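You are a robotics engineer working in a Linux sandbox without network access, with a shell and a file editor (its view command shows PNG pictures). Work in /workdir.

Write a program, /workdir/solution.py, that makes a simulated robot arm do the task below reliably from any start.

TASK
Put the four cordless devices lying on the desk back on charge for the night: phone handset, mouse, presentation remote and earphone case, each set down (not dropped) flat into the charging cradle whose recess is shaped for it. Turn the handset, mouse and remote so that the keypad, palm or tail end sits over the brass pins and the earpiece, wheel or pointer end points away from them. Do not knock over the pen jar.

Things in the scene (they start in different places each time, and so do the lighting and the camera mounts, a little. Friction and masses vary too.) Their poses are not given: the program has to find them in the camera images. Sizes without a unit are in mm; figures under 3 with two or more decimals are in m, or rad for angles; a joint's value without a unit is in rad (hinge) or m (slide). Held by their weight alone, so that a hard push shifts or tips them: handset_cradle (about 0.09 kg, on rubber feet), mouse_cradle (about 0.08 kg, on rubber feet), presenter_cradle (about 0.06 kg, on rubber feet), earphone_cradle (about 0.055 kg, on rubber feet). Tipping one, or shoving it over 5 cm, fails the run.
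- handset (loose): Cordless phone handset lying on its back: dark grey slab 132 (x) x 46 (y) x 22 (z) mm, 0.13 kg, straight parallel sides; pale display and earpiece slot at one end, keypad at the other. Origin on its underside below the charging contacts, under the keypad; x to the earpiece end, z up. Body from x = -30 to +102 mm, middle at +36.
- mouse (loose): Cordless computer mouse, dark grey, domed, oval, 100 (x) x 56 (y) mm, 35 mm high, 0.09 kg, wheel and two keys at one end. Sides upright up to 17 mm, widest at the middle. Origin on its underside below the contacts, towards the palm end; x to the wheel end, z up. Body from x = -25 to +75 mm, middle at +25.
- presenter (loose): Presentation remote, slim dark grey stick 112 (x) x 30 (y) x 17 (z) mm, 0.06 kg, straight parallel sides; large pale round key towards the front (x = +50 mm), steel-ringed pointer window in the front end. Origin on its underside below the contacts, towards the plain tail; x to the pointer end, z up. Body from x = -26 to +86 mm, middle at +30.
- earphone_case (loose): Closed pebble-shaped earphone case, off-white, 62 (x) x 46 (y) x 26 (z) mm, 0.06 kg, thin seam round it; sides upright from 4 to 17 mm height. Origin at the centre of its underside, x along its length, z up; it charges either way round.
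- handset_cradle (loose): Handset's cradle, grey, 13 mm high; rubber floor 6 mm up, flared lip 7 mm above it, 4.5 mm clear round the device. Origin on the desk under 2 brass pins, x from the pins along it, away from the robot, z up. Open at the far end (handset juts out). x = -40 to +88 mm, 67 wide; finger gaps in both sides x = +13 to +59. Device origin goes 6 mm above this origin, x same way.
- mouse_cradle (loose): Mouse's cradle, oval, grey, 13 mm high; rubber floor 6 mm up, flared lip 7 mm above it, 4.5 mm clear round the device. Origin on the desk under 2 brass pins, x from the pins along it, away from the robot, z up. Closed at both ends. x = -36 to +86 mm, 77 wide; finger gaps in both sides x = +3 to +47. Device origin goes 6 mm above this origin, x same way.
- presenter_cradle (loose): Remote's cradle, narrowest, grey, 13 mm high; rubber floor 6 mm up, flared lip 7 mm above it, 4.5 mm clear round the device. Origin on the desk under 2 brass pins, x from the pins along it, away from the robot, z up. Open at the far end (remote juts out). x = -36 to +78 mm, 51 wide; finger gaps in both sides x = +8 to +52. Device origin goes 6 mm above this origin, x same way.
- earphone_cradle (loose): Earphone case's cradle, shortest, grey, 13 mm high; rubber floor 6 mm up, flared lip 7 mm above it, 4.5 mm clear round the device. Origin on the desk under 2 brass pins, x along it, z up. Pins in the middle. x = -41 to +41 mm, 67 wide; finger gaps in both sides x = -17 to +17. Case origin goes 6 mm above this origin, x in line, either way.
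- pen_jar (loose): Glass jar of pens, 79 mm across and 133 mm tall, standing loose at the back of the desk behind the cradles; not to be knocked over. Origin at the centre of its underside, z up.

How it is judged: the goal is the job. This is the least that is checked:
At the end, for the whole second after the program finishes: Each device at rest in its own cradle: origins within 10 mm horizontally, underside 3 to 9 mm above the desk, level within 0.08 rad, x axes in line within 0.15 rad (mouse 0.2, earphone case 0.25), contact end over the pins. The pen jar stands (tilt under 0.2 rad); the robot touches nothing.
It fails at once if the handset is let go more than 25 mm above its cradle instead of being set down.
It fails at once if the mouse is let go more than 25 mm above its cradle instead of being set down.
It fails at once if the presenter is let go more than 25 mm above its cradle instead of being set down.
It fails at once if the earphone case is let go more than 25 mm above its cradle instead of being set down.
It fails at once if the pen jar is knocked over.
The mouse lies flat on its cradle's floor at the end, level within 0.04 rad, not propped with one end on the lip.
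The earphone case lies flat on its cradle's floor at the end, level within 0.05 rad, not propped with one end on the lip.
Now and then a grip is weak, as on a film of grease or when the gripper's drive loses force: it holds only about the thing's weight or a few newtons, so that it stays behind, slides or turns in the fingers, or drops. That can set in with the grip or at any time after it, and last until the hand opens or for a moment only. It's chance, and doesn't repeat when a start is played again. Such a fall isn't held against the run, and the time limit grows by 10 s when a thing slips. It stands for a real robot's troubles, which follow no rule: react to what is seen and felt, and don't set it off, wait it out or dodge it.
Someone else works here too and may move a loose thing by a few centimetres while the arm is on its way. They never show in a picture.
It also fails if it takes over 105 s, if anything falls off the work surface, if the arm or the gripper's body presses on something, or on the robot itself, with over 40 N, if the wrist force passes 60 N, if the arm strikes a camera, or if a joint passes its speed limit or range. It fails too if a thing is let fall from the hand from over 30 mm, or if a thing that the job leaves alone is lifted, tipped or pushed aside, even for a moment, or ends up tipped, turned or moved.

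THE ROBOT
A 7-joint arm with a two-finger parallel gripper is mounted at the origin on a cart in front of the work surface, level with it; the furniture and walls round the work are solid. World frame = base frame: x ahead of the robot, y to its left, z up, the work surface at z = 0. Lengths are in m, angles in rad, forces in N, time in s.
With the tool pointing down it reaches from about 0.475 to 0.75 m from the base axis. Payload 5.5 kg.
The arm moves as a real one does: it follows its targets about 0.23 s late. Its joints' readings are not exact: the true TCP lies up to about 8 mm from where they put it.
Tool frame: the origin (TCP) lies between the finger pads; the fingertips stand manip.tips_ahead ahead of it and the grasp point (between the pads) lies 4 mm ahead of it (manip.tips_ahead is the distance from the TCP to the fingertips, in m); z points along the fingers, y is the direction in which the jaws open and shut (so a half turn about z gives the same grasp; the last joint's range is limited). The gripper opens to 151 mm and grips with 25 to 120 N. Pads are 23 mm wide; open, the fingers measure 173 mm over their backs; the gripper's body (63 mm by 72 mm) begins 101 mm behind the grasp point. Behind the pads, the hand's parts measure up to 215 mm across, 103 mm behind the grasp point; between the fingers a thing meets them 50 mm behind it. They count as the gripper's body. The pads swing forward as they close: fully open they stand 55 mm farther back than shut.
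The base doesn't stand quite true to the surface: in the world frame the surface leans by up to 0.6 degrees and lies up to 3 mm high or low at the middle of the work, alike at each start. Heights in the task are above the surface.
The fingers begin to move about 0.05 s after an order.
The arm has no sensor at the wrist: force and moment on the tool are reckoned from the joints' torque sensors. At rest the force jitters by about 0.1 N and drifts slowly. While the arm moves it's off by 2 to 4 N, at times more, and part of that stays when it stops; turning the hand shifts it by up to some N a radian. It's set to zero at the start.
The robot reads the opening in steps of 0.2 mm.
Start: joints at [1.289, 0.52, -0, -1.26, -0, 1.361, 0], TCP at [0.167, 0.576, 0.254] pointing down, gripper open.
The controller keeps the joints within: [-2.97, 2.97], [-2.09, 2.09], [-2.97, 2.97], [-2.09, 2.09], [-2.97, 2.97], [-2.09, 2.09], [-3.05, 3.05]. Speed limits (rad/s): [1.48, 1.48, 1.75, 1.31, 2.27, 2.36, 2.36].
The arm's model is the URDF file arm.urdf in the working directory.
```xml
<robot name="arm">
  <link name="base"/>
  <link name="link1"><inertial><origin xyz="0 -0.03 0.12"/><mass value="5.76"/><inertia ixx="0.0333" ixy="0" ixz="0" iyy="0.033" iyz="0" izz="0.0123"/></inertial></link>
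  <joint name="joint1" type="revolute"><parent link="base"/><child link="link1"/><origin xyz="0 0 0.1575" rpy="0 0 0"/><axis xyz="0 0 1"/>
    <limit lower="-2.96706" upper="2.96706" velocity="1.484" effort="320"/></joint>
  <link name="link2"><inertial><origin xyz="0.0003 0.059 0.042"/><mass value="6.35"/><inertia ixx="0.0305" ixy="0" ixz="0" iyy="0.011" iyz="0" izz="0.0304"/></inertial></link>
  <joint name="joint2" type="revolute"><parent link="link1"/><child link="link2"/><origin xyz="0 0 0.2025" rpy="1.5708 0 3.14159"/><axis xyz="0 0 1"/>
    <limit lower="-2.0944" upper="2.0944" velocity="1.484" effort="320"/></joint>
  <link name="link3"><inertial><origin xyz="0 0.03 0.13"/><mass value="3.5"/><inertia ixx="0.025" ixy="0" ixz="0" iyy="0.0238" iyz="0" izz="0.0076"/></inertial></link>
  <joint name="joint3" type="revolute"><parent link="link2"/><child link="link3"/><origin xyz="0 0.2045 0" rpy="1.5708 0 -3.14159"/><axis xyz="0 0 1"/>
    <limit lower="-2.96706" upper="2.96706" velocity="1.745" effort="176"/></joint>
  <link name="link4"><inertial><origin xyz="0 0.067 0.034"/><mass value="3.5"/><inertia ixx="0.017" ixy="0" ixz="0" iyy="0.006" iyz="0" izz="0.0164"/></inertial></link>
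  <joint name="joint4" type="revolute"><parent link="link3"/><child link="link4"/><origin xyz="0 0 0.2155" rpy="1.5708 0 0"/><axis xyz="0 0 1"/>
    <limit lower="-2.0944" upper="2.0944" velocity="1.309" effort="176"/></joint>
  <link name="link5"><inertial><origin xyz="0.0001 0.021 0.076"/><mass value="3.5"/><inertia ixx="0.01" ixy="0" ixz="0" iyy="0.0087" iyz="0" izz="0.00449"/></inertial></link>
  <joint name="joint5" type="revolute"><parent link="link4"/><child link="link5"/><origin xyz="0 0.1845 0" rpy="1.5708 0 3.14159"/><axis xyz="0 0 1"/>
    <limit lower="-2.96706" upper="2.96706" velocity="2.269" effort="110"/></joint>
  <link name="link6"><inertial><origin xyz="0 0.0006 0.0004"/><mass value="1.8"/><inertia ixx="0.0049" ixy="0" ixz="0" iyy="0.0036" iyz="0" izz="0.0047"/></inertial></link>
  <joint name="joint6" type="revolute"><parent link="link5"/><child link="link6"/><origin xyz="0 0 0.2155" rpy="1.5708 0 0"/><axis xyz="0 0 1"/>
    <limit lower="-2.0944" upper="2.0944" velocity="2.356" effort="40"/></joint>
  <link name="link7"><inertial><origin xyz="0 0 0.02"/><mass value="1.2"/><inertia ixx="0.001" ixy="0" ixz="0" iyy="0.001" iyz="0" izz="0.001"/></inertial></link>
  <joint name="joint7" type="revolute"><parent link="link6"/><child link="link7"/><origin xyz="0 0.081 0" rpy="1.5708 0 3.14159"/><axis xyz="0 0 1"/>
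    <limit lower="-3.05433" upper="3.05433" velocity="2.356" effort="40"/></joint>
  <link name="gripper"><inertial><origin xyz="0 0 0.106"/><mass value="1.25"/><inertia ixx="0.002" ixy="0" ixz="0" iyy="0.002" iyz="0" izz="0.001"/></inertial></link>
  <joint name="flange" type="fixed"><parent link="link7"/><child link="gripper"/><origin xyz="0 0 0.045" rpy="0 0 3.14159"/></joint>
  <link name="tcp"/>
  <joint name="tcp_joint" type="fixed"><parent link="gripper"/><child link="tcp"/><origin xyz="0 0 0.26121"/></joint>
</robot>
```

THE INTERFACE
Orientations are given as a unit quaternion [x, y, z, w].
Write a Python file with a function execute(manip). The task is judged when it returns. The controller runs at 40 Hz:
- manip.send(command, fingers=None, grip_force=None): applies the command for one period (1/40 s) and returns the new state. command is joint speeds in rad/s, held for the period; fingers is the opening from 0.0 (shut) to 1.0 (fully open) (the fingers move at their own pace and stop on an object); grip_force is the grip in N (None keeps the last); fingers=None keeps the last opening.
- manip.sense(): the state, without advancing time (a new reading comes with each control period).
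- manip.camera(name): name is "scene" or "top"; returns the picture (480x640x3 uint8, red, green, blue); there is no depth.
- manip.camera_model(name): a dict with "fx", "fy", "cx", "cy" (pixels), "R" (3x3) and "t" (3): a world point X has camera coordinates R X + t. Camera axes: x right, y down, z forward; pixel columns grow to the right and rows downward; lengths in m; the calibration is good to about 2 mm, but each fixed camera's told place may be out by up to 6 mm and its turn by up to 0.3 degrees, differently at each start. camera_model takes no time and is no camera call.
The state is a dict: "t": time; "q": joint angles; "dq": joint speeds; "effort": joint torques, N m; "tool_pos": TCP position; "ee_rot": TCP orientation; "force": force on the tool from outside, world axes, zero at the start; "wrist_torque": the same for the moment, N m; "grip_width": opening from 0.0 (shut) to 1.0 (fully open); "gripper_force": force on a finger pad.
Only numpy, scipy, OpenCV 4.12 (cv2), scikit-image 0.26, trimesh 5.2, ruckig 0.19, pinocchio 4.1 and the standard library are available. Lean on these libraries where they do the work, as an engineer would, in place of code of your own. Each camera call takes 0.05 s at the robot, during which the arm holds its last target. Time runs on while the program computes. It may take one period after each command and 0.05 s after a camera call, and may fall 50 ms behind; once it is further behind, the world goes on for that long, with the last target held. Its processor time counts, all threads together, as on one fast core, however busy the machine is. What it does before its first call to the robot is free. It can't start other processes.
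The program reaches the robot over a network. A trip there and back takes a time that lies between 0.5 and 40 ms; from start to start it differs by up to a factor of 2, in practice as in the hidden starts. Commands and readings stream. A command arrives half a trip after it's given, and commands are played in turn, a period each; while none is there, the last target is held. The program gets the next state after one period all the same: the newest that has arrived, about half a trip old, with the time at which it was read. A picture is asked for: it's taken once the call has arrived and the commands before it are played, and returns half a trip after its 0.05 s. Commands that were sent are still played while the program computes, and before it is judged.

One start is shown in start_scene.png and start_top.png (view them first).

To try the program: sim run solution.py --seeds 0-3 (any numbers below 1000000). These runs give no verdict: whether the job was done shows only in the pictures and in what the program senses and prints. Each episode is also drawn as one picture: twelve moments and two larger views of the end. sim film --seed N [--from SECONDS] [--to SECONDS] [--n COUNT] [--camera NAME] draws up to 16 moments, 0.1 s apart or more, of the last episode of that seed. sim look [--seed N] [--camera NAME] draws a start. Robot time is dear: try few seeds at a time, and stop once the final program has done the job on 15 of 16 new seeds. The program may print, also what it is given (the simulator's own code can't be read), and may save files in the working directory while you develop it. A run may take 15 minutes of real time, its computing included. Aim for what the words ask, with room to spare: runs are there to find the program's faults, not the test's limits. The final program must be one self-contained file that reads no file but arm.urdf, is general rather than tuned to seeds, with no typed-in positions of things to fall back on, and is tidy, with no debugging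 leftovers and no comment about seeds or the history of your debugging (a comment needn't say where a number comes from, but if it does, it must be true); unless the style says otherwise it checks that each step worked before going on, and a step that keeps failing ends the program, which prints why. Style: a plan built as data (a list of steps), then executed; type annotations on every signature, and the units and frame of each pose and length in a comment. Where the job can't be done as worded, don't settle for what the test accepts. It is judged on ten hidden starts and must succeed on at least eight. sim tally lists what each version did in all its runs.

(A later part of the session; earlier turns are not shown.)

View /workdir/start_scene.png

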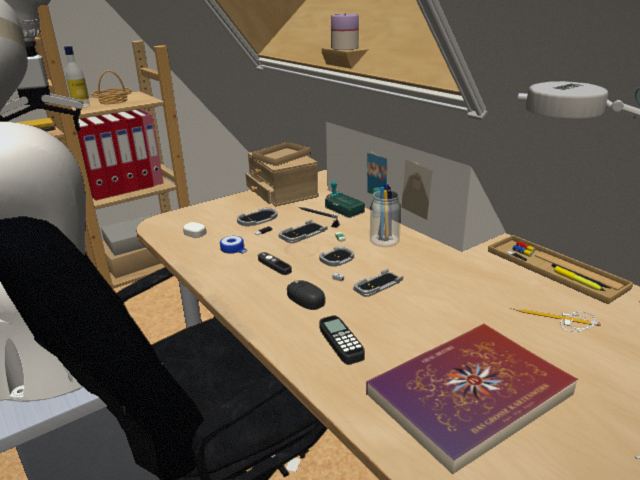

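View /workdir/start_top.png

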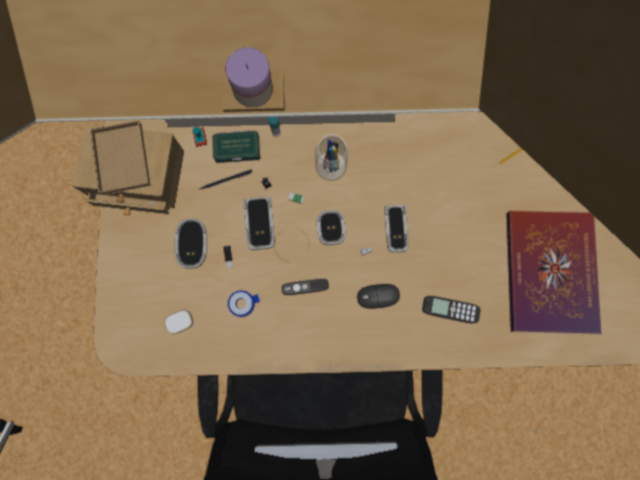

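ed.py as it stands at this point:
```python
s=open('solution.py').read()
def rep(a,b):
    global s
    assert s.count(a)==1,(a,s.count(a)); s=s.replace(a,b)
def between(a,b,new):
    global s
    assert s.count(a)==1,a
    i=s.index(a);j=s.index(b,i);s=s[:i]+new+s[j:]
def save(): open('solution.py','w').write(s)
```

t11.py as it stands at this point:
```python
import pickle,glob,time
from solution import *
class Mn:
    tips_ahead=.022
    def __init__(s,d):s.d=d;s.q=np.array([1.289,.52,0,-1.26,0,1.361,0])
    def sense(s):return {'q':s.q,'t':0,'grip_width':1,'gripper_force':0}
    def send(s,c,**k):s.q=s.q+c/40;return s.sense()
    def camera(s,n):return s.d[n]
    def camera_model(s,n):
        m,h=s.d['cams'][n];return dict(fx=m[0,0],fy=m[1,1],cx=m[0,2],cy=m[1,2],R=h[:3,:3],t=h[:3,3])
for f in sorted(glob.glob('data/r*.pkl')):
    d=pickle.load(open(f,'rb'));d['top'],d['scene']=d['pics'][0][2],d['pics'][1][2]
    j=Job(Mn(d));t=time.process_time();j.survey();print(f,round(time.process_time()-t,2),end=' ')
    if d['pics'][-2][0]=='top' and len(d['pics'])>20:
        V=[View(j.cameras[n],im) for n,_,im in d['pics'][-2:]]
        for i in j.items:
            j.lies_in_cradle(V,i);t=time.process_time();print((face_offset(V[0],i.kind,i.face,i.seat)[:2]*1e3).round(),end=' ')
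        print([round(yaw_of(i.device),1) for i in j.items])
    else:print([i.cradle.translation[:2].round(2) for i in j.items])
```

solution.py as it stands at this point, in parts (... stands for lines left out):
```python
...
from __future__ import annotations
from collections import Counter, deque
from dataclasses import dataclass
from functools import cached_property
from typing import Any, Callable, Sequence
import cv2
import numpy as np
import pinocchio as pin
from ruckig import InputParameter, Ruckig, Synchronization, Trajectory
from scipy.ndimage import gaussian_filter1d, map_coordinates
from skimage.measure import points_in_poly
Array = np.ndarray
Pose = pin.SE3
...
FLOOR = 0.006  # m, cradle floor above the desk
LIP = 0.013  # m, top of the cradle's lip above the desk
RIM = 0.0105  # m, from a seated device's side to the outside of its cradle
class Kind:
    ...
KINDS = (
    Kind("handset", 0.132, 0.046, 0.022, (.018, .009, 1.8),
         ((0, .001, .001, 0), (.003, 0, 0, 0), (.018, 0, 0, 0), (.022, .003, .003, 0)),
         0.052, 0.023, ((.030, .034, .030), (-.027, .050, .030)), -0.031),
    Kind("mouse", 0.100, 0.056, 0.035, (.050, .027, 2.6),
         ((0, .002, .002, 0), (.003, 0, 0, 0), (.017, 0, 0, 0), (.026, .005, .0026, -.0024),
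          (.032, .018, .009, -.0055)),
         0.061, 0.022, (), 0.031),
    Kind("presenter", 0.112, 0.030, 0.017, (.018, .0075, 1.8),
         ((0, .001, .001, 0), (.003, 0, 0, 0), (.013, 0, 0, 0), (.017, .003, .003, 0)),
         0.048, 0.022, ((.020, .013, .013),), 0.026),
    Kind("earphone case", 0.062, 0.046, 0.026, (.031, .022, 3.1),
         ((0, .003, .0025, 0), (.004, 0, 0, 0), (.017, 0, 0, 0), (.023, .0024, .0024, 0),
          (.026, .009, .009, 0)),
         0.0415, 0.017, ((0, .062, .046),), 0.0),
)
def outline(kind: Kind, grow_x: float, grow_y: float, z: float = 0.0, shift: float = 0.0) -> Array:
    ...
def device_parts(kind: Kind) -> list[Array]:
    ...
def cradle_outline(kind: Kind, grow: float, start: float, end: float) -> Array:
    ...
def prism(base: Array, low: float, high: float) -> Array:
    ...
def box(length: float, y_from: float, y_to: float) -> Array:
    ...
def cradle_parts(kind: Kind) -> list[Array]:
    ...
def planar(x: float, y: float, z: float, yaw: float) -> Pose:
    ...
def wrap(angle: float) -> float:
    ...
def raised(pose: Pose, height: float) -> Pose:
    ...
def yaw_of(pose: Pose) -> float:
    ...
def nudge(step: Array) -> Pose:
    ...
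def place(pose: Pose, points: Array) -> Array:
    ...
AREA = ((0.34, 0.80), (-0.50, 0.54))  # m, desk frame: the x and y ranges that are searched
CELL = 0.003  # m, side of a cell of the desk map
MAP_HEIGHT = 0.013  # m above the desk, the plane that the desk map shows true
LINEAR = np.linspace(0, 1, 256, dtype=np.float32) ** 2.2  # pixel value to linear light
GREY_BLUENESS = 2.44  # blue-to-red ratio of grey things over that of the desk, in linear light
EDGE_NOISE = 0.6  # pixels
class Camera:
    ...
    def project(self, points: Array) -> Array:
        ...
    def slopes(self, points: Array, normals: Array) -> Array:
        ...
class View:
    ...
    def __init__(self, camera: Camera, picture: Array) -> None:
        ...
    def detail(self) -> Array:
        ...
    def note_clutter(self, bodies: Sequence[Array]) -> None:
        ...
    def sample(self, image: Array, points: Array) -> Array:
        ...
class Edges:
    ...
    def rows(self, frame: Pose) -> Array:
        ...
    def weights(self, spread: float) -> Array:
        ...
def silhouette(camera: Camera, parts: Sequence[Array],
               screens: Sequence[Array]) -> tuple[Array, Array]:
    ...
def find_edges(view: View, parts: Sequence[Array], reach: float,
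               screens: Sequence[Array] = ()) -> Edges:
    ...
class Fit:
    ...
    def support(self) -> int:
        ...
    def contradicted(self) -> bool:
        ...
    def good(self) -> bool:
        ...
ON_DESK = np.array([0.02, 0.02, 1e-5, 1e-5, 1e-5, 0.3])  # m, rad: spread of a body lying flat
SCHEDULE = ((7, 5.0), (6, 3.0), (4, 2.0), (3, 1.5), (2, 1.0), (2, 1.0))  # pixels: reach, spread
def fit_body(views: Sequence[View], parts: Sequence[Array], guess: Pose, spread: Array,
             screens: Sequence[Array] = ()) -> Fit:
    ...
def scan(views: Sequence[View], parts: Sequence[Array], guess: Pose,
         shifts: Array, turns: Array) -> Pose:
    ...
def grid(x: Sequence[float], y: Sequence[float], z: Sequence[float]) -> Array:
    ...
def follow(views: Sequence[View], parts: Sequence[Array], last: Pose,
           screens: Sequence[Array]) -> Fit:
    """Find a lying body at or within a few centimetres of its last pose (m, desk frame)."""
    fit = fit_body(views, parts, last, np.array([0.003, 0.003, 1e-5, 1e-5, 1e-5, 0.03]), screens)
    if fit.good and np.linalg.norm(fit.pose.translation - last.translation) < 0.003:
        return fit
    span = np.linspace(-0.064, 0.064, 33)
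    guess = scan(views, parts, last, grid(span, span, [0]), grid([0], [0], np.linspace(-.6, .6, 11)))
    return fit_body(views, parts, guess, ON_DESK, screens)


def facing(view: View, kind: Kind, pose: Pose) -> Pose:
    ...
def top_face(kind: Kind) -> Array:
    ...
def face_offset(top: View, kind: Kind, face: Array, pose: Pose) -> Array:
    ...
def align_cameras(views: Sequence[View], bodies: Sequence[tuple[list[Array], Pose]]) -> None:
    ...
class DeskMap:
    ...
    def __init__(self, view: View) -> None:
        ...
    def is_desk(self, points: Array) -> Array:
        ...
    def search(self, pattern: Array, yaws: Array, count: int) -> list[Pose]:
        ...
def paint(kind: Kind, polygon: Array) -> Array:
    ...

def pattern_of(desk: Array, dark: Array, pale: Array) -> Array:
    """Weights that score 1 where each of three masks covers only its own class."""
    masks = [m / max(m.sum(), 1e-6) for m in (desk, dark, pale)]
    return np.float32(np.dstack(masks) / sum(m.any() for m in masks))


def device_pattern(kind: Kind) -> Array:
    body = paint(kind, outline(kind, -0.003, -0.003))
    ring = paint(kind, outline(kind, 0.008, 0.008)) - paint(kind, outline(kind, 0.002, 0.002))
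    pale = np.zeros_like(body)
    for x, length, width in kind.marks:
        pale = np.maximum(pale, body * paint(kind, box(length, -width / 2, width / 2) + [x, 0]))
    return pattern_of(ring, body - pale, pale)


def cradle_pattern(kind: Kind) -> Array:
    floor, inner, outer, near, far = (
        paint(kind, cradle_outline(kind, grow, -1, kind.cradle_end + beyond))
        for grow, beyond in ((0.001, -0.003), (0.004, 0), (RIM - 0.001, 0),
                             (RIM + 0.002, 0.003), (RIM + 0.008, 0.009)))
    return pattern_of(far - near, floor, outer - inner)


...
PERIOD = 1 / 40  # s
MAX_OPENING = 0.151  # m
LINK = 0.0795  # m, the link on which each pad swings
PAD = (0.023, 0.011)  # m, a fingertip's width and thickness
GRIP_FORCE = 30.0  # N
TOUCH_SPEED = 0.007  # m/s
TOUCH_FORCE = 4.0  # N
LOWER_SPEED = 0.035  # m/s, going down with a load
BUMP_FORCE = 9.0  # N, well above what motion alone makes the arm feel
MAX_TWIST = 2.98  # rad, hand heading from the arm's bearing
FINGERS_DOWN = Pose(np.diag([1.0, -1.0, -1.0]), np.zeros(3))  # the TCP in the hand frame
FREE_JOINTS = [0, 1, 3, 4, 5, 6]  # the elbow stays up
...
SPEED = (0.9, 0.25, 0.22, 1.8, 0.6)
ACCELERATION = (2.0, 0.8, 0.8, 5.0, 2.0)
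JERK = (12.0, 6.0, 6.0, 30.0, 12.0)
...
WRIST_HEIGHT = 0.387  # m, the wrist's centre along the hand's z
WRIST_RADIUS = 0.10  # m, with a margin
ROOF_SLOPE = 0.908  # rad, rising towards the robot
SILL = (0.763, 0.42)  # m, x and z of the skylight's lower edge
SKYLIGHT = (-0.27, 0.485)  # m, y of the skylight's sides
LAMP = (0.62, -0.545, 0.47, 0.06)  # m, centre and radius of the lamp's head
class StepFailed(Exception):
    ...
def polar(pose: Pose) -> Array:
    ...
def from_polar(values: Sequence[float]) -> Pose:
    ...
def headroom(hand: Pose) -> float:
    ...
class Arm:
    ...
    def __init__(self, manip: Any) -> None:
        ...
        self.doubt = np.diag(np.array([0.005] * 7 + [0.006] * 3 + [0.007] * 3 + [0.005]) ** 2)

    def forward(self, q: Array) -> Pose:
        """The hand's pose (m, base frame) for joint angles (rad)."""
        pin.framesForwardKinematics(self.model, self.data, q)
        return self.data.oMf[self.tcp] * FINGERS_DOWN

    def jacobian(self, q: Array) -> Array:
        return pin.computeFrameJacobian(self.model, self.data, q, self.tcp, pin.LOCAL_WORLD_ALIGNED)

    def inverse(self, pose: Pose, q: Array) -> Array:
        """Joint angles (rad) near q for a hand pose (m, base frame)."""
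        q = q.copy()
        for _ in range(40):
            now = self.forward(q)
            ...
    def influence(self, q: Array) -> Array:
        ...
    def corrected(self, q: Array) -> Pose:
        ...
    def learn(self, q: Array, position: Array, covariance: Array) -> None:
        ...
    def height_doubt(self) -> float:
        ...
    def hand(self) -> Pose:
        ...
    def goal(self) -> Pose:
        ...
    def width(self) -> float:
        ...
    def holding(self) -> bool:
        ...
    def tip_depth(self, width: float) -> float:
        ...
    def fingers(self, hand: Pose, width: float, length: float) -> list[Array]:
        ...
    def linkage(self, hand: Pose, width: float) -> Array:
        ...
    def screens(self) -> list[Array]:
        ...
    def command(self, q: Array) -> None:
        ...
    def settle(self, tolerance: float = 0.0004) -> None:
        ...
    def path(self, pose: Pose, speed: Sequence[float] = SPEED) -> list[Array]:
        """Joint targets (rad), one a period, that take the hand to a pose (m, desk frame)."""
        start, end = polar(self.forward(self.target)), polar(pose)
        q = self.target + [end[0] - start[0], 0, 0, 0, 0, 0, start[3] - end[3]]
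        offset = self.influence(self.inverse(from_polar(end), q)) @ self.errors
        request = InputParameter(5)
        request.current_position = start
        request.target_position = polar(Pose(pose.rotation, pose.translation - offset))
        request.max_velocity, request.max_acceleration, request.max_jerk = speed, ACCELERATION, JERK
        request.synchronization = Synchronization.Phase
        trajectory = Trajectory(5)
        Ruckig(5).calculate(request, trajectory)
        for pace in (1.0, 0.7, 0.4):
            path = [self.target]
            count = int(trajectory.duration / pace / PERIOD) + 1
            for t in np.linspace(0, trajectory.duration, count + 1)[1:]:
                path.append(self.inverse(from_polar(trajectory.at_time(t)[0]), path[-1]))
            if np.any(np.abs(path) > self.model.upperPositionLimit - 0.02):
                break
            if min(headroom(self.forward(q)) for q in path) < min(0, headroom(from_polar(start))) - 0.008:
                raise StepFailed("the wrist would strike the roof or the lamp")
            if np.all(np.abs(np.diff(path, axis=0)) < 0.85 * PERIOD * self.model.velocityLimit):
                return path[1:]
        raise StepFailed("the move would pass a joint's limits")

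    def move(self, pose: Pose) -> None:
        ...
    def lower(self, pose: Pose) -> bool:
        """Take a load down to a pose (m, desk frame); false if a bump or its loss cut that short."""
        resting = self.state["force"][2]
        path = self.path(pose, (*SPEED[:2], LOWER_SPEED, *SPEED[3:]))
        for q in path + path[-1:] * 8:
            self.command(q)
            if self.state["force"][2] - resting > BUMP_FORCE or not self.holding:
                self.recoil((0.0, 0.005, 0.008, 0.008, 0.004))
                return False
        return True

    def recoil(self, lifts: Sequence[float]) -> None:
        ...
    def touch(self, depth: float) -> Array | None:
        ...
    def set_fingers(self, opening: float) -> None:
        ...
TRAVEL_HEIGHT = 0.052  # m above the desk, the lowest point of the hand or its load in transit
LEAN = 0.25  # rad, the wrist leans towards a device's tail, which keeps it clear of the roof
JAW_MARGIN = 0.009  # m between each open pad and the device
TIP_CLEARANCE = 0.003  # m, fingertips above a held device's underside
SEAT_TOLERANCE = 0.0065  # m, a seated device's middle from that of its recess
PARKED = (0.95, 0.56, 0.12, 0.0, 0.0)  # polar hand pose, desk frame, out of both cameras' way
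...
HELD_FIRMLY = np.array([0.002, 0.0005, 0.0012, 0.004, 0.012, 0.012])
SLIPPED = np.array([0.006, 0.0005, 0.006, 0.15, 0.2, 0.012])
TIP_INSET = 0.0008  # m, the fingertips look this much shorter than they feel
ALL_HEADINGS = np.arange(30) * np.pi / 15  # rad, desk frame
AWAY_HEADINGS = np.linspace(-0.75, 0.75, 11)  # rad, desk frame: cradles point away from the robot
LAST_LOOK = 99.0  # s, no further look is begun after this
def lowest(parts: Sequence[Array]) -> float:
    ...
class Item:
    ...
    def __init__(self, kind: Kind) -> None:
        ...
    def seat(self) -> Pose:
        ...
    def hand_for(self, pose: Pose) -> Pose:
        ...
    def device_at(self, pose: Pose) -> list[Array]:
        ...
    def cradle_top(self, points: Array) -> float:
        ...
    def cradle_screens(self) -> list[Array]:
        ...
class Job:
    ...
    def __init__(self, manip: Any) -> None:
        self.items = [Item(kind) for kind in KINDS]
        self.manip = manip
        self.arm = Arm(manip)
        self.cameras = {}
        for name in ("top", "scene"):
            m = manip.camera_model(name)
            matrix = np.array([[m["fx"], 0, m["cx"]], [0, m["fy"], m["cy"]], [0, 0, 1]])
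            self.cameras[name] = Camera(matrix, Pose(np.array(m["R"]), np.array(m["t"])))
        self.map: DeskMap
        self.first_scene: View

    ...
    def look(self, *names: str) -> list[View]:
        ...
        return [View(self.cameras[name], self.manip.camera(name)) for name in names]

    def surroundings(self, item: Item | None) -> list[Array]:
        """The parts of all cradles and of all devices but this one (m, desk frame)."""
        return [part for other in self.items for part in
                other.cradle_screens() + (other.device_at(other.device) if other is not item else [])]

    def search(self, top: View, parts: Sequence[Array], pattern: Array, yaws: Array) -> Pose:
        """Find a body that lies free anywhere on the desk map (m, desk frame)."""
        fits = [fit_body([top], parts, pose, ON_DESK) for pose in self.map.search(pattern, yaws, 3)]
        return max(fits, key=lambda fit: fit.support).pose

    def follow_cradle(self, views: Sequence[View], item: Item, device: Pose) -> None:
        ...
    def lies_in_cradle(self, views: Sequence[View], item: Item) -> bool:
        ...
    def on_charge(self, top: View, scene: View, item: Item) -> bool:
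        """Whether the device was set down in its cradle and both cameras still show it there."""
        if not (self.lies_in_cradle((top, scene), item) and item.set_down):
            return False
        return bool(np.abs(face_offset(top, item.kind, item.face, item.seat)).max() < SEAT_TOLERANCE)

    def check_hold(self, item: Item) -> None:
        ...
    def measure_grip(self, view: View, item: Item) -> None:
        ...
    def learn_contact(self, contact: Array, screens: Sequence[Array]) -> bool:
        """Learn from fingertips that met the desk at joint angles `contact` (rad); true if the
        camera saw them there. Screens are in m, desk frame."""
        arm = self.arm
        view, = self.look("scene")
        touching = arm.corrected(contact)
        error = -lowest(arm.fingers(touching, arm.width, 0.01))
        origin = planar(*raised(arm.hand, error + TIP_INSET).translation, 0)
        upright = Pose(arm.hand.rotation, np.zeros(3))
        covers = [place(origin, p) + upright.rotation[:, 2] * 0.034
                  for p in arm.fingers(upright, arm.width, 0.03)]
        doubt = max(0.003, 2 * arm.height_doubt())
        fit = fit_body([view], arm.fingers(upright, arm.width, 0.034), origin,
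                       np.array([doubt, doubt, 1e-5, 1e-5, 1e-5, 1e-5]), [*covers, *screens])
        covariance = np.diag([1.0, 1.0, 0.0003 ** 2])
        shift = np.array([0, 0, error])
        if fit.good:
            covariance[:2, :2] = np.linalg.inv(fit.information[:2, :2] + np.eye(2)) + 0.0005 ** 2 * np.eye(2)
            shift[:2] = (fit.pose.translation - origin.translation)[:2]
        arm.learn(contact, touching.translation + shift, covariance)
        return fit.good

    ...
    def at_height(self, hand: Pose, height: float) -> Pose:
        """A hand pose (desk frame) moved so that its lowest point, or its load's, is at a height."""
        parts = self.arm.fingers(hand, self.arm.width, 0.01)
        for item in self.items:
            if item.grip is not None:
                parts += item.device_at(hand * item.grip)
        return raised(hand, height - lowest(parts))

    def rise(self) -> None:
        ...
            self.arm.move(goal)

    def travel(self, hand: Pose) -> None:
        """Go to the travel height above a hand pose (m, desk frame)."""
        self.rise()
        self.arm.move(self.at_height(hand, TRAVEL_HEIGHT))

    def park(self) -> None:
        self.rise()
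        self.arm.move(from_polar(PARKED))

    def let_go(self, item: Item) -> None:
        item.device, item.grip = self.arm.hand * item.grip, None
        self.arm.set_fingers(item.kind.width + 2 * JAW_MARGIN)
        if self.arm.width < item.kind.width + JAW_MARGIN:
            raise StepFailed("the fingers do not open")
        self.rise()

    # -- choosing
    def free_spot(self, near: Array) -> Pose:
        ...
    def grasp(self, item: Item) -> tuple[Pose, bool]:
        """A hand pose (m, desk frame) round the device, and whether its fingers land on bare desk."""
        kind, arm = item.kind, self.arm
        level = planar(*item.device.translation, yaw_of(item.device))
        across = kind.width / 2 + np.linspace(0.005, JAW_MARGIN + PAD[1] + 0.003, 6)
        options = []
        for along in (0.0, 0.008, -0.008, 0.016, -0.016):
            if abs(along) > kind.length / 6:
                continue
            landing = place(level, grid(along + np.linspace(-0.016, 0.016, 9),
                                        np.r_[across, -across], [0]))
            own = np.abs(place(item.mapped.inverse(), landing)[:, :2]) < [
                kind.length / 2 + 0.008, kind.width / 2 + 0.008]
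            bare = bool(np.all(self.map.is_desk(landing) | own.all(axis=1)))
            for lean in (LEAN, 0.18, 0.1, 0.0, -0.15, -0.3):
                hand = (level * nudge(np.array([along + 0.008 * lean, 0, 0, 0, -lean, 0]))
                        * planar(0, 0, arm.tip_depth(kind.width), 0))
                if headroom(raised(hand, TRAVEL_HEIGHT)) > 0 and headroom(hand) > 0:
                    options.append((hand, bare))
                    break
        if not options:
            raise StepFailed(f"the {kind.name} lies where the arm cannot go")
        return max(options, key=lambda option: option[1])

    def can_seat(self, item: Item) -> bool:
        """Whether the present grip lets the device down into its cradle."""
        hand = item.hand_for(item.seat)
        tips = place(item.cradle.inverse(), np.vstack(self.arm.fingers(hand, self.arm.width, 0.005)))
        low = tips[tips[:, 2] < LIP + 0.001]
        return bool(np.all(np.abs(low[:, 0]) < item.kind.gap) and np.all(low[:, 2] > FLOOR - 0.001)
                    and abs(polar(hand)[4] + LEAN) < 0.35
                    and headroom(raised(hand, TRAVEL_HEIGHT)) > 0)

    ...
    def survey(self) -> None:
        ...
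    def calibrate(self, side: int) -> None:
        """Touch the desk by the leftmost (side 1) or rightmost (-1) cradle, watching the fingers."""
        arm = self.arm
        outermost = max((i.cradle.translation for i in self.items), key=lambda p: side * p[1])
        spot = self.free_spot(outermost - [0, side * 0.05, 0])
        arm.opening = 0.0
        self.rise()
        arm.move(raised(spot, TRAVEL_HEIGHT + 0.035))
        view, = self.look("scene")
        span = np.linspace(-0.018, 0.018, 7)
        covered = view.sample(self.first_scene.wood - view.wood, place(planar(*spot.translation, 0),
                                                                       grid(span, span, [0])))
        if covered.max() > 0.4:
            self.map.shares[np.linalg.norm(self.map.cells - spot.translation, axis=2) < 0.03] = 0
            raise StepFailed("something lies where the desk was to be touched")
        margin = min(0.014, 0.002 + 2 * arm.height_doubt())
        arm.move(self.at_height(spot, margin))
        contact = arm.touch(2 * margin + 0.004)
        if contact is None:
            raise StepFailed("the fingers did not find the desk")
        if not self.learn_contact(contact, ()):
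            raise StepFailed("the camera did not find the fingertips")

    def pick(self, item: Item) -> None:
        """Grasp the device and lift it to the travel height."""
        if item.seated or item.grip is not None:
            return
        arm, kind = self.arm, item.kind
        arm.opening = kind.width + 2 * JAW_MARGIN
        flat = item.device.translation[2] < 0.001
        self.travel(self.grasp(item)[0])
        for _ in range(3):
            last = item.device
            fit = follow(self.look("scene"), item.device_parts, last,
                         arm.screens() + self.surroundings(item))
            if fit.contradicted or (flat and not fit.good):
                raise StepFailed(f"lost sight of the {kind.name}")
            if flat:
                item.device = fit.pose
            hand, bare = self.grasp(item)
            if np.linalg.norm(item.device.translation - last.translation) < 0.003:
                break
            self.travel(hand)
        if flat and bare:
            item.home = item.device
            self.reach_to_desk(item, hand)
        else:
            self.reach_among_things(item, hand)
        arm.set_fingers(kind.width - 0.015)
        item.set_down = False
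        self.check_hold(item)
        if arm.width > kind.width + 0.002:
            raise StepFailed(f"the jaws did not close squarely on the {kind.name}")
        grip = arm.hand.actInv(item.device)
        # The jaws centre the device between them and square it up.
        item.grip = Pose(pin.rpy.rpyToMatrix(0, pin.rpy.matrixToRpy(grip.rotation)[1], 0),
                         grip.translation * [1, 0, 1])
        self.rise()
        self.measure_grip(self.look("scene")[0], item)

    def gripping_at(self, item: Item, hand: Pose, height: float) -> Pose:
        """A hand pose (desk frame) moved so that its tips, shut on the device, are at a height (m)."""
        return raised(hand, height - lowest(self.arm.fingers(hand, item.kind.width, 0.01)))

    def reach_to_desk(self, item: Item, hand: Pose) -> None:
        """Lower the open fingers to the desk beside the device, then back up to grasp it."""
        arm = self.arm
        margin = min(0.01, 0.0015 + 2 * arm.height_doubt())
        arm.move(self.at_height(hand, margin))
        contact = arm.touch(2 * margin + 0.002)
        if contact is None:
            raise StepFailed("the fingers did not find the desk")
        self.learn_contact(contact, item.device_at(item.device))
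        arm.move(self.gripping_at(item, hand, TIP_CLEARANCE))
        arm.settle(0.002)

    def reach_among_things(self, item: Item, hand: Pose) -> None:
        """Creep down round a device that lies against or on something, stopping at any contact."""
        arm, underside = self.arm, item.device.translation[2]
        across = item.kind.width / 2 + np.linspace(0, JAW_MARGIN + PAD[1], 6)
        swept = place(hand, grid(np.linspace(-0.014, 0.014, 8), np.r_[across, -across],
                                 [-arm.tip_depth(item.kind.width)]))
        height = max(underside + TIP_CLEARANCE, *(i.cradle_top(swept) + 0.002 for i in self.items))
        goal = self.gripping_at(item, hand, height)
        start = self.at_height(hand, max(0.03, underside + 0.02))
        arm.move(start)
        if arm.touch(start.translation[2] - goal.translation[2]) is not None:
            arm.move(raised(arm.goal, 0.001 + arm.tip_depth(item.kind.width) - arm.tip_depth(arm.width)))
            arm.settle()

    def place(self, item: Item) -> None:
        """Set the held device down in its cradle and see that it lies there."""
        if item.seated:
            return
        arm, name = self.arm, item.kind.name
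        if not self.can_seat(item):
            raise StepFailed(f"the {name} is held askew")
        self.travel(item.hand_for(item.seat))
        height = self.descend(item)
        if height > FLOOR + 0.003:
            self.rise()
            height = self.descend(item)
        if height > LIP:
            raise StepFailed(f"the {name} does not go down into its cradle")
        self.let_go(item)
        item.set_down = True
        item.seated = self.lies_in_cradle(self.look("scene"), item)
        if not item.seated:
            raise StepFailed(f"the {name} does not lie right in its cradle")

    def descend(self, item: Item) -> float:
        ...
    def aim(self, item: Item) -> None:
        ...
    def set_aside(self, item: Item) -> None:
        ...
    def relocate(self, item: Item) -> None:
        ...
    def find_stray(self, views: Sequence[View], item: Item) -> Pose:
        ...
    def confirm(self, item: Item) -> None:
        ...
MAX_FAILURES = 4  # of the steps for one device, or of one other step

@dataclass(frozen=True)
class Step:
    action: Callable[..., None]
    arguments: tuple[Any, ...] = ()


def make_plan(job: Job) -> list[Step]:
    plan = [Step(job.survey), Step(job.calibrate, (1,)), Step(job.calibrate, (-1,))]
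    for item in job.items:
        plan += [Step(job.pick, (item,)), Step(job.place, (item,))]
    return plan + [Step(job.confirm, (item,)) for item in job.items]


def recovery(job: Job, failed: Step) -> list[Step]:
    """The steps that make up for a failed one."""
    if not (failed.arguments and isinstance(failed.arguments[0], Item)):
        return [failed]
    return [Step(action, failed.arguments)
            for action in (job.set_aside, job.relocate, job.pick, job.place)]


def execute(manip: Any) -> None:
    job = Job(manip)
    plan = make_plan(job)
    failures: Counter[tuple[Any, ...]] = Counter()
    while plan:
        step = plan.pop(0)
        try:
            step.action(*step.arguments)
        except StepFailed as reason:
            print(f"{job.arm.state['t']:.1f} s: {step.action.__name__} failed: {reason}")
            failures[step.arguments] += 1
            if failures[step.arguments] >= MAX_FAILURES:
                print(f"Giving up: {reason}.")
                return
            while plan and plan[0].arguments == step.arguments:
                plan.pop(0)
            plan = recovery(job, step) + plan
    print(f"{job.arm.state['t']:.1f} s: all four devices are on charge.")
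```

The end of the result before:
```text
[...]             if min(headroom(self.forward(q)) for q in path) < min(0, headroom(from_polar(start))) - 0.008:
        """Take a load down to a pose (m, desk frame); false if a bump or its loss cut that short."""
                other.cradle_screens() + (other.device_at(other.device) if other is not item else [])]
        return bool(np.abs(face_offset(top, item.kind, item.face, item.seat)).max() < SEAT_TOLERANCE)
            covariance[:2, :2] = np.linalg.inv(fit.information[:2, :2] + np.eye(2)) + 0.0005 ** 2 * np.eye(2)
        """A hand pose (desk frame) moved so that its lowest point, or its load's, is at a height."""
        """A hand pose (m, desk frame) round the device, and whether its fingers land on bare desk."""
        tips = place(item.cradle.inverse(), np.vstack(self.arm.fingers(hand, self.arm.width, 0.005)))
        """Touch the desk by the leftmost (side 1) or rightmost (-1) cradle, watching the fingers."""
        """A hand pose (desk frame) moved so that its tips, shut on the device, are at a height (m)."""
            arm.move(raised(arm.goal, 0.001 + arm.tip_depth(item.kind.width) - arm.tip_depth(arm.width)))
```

```bash
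cd /workdir; export OMP_NUM_THREADS=1; python3 - <<'E'
from ed import *
import ed,re
rep("    guess = scan(views, parts, last, grid(span, span, [0]), grid([0], [0], np.linspace(-.6, .6, 11)))","    turns = grid([0], [0], np.linspace(-0.6, 0.6, 11))\n    guess = scan(views, parts, last, grid(span, span, [0]), turns)")
rep("            if min(headroom(self.forward(q)) for q in path) < min(0, headroom(from_polar(start))) - 0.008:\n","            room = [headroom(self.forward(q)) for q in path]\n            if min(room) < min(0, room[0]) - 0.008:\n")
rep("Take a load down to a pose (m, desk frame); false if a bump or its loss cut that short.","Take a load down to a pose (m, desk frame); false if it bumped or was lost.")
between("        return [part for other in self.items","    def search(self, top",'''        parts = [part for other in self.items for part in other.cradle_screens()]
        return parts + [part for other in self.items if other is not item
                        for part in other.device_at(other.device)]

''')
rep("        return bool(np.abs(face_offset(top, item.kind, item.face, item.seat)).max() < SEAT_TOLERANCE)","        offset = face_offset(top, item.kind, item.face, item.seat)\n        return bool(np.abs(offset).max() < SEAT_TOLERANCE)")
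rep("np.linalg.inv(fit.information[:2, :2] + np.eye(2)) + 0.0005 ** 2 * np.eye(2)","(np.linalg.inv(fit.information[:2, :2] + np.eye(2))\n                                  + 0.0005 ** 2 * np.eye(2))")
rep("A hand pose (desk frame) moved so that its lowest point, or its load's, is at a height.","A hand pose moved to put its or its load's lowest point at a height (m, desk frame).")
rep("A hand pose (m, desk frame) round the device, and whether its fingers land on bare desk.","A hand pose (m, desk frame) round the device, and whether it lands on bare desk.")
rep("        tips = place(item.cradle.inverse(), np.vstack(self.arm.fingers(hand, self.arm.width, 0.005)))","        tips = np.vstack(self.arm.fingers(item.cradle.actInv(hand), self.arm.width, 0.005))")
rep("Touch the desk by the leftmost (side 1) or rightmost (-1) cradle, watching the fingers.","Touch the desk by the leftmost (side 1) or rightmost (-1) cradle, and watch it.")
rep("A hand pose (desk frame) moved so that its tips, shut on the device, are at a height (m).","A hand pose moved to put its tips, shut on the device, at a height (m, desk frame).")
rep("            arm.move(raised(arm.goal, 0.001 + arm.tip_depth(item.kind.width) - arm.tip_depth(arm.width)))","            swing = arm.tip_depth(item.kind.width) - arm.tip_depth(arm.width)\n            arm.move(raised(arm.goal, swing + 0.001))")
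between("        covered = view.sample(","        if covered.max()","        covered = view.sample(self.first_scene.wood - view.wood,\n                              grid(span, span, [0]) + spot.translation)\n")
rep("        self.cameras = {}","        self.cameras: dict[str, Camera] = {}")
rep("        arm, name = self.arm, item.kind.name\n","        name = item.kind.name\n")
rep("        if item.seated or item.grip is not None:\n","        if item.seated:\n")
rep("    def jacobian(self, q: Array) -> Array:\n",'    def jacobian(self, q: Array) -> Array:\n        """The TCP\'s twist (m, rad, base axes) per turn of each joint at q (rad)."""\n')
rep("    def park(self) -> None:\n",'    def park(self) -> None:\n        """Move out of the cameras\' way."""\n')
rep("    def let_go(self, item: Item) -> None:\n",'    def let_go(self, item: Item) -> None:\n        """Open the fingers and draw them clear of the device."""\n')
rep("def device_pattern(kind: Kind) -> Array:\n",'def device_pattern(kind: Kind) -> Array:\n    """How the device shows on the desk map: a dark body with pale marks, and desk round it."""\n')
rep("def cradle_pattern(kind: Kind) -> Array:\n",'def cradle_pattern(kind: Kind) -> Array:\n    """How the cradle shows on the desk map: a dark floor, a pale rim, and desk round it."""\n')
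rep("Lower the open fingers to the desk beside the device, then back up to grasp it.","Touch the desk under a hand pose (m, desk frame), then back up to grasping height.")
rep('"""Creep down round a device that lies against or on something, stopping at any contact."""','"""Creep down to a hand pose (m, desk frame) round a device that lies against or on\n        something, stopping at any contact."""')
rep("def make_plan(job: Job) -> list[Step]:\n",'def make_plan(job: Job) -> list[Step]:\n    """The steps of the job when nothing goes wrong."""\n')
rep("def execute(manip: Any) -> None:\n",'def execute(manip: Any) -> None:\n    """Run the plan, putting recovery steps in place of any step that fails."""\n')
ed.s=re.sub(r"(?<![.\w])(?<!    def )place\(","apply(",ed.s)
save()
E
sed -i 's/\bplace(/apply(/g' rec.py show.py fin.py; grep -n 'def apply\|def place' solution.py; awk 'length>100' solution.py; python3 t11.py | head -2
cat > mis2.py <<'E'

# test harness: grasp off the planned pose while the program believes in the planned one
_rng=np.random.default_rng();_g=Job.grasp;_pick=Job.pick;_off={}
def grasp(self,item):
    h,b=_g(self,item)
    if item.kind.name not in _off:_off[item.kind.name]=_rng.uniform(-1,1,2)*[.006,.25]
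    o=_off[item.kind.name]
    return (h*nudge(np.array([o[0],0,0,0,o[1],0])) if o is not None else h),b
def pick(self,item):
    _pick(self,item)
    if _off[item.kind.name] is not None:
        print('staged',item.kind.name,_off[item.kind.name].round(3));_off[item.kind.name]=None
        _log('TRUE',*_f3(item.grip))
        item.grip=Pose(pin.rpy.rpyToMatrix(0,.25,0),np.array([-.003,0,item.grip.translation[2]+.003]))
Job.grasp=grasp;Job.pick=pick
E
cat solution.py rec.py mis2.py > dev.py; sim run dev.py --seeds 8,10
(cat solution.py rec.py; echo "MIS={'presenter':[.015,.015,.3]}"; cat mis.py) > dev.py; sim run dev.py --seeds 9
```

```text
145:def apply(pose: Pose, points: Array) -> Array:
1092:    def place(self, item: Item) -> None:
data/r23174360.pkl 1.32 [ 0. -2.] [-2. -2.] [-2. -2.] [-2. -4.] [1.9, 1.5, 1.6, 1.5]
data/r23183104.pkl 1.3 [-2. -1.] [-2. -2.] [ 0. -2.] [-3. -2.] [1.2, 1.7, 1.2, 1.3]
seed 8: ran (93.81 s, 2.4 s of it while the program computed)
  peaks (forces smoothed over 0.04 s; joint_speed as a share of its limit): {'wrist_N': 19.99, 'joint_speed': 0.8}; upsets: ['handset was moved 16 mm at 2.4 s']
  printed:
    staged handset [-0.006  0.039]
    staged mouse [-0.001  0.185]
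    33.6 s: place failed: the mouse is held askew
    staged presenter [-0.002 -0.14 ]
    74.5 s: pick failed: lost sight of the earphone case
    80.1 s: pick failed: lost sight of the earphone case
    86.5 s: pick failed: lost sight of the earphone case
    92.3 s: pick failed: lost sight of the earphone case
    Giving up: lost sight of the earphone case.
    log 24254953
seed 10: ran (88.51 s, 1.55 s of it while the program computed)
  peaks (forces smoothed over 0.04 s; joint_speed as a share of its limit): {'wrist_N': 17.39, 'joint_speed': 0.79}
  printed:
    staged handset [0.005 0.082]
    17.8 s: place failed: the handset is held askew
    staged mouse [ 0.    -0.033]
    staged presenter [0.002 0.069]
    staged earphone case [-0.     0.089]
    87.0 s: all four devices are on charge.
    log 24248757
seed 8 drawn, picture: /workdir/pics/film_27_8.png
seed 10 drawn, picture: /workdir/pics/film_27_10.png
2 run
seed 9: ran (87.49 s, 1.59 s of it while the program computed)
  peaks (forces smoothed over 0.04 s; joint_speed as a share of its limit): {'wrist_N': 18.8, 'joint_speed': 0.8}; upsets: ['handset was moved 22 mm at 13.2 s']
  printed:
    staged presenter 0.013 0.007 -0.15
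    53.1 s: place failed: the presenter is not in the hand
    86.0 s: all four devices are on charge.
    log 24381741
seed 9 drawn, picture: /workdir/pics/film_28_9.png
1 run
```

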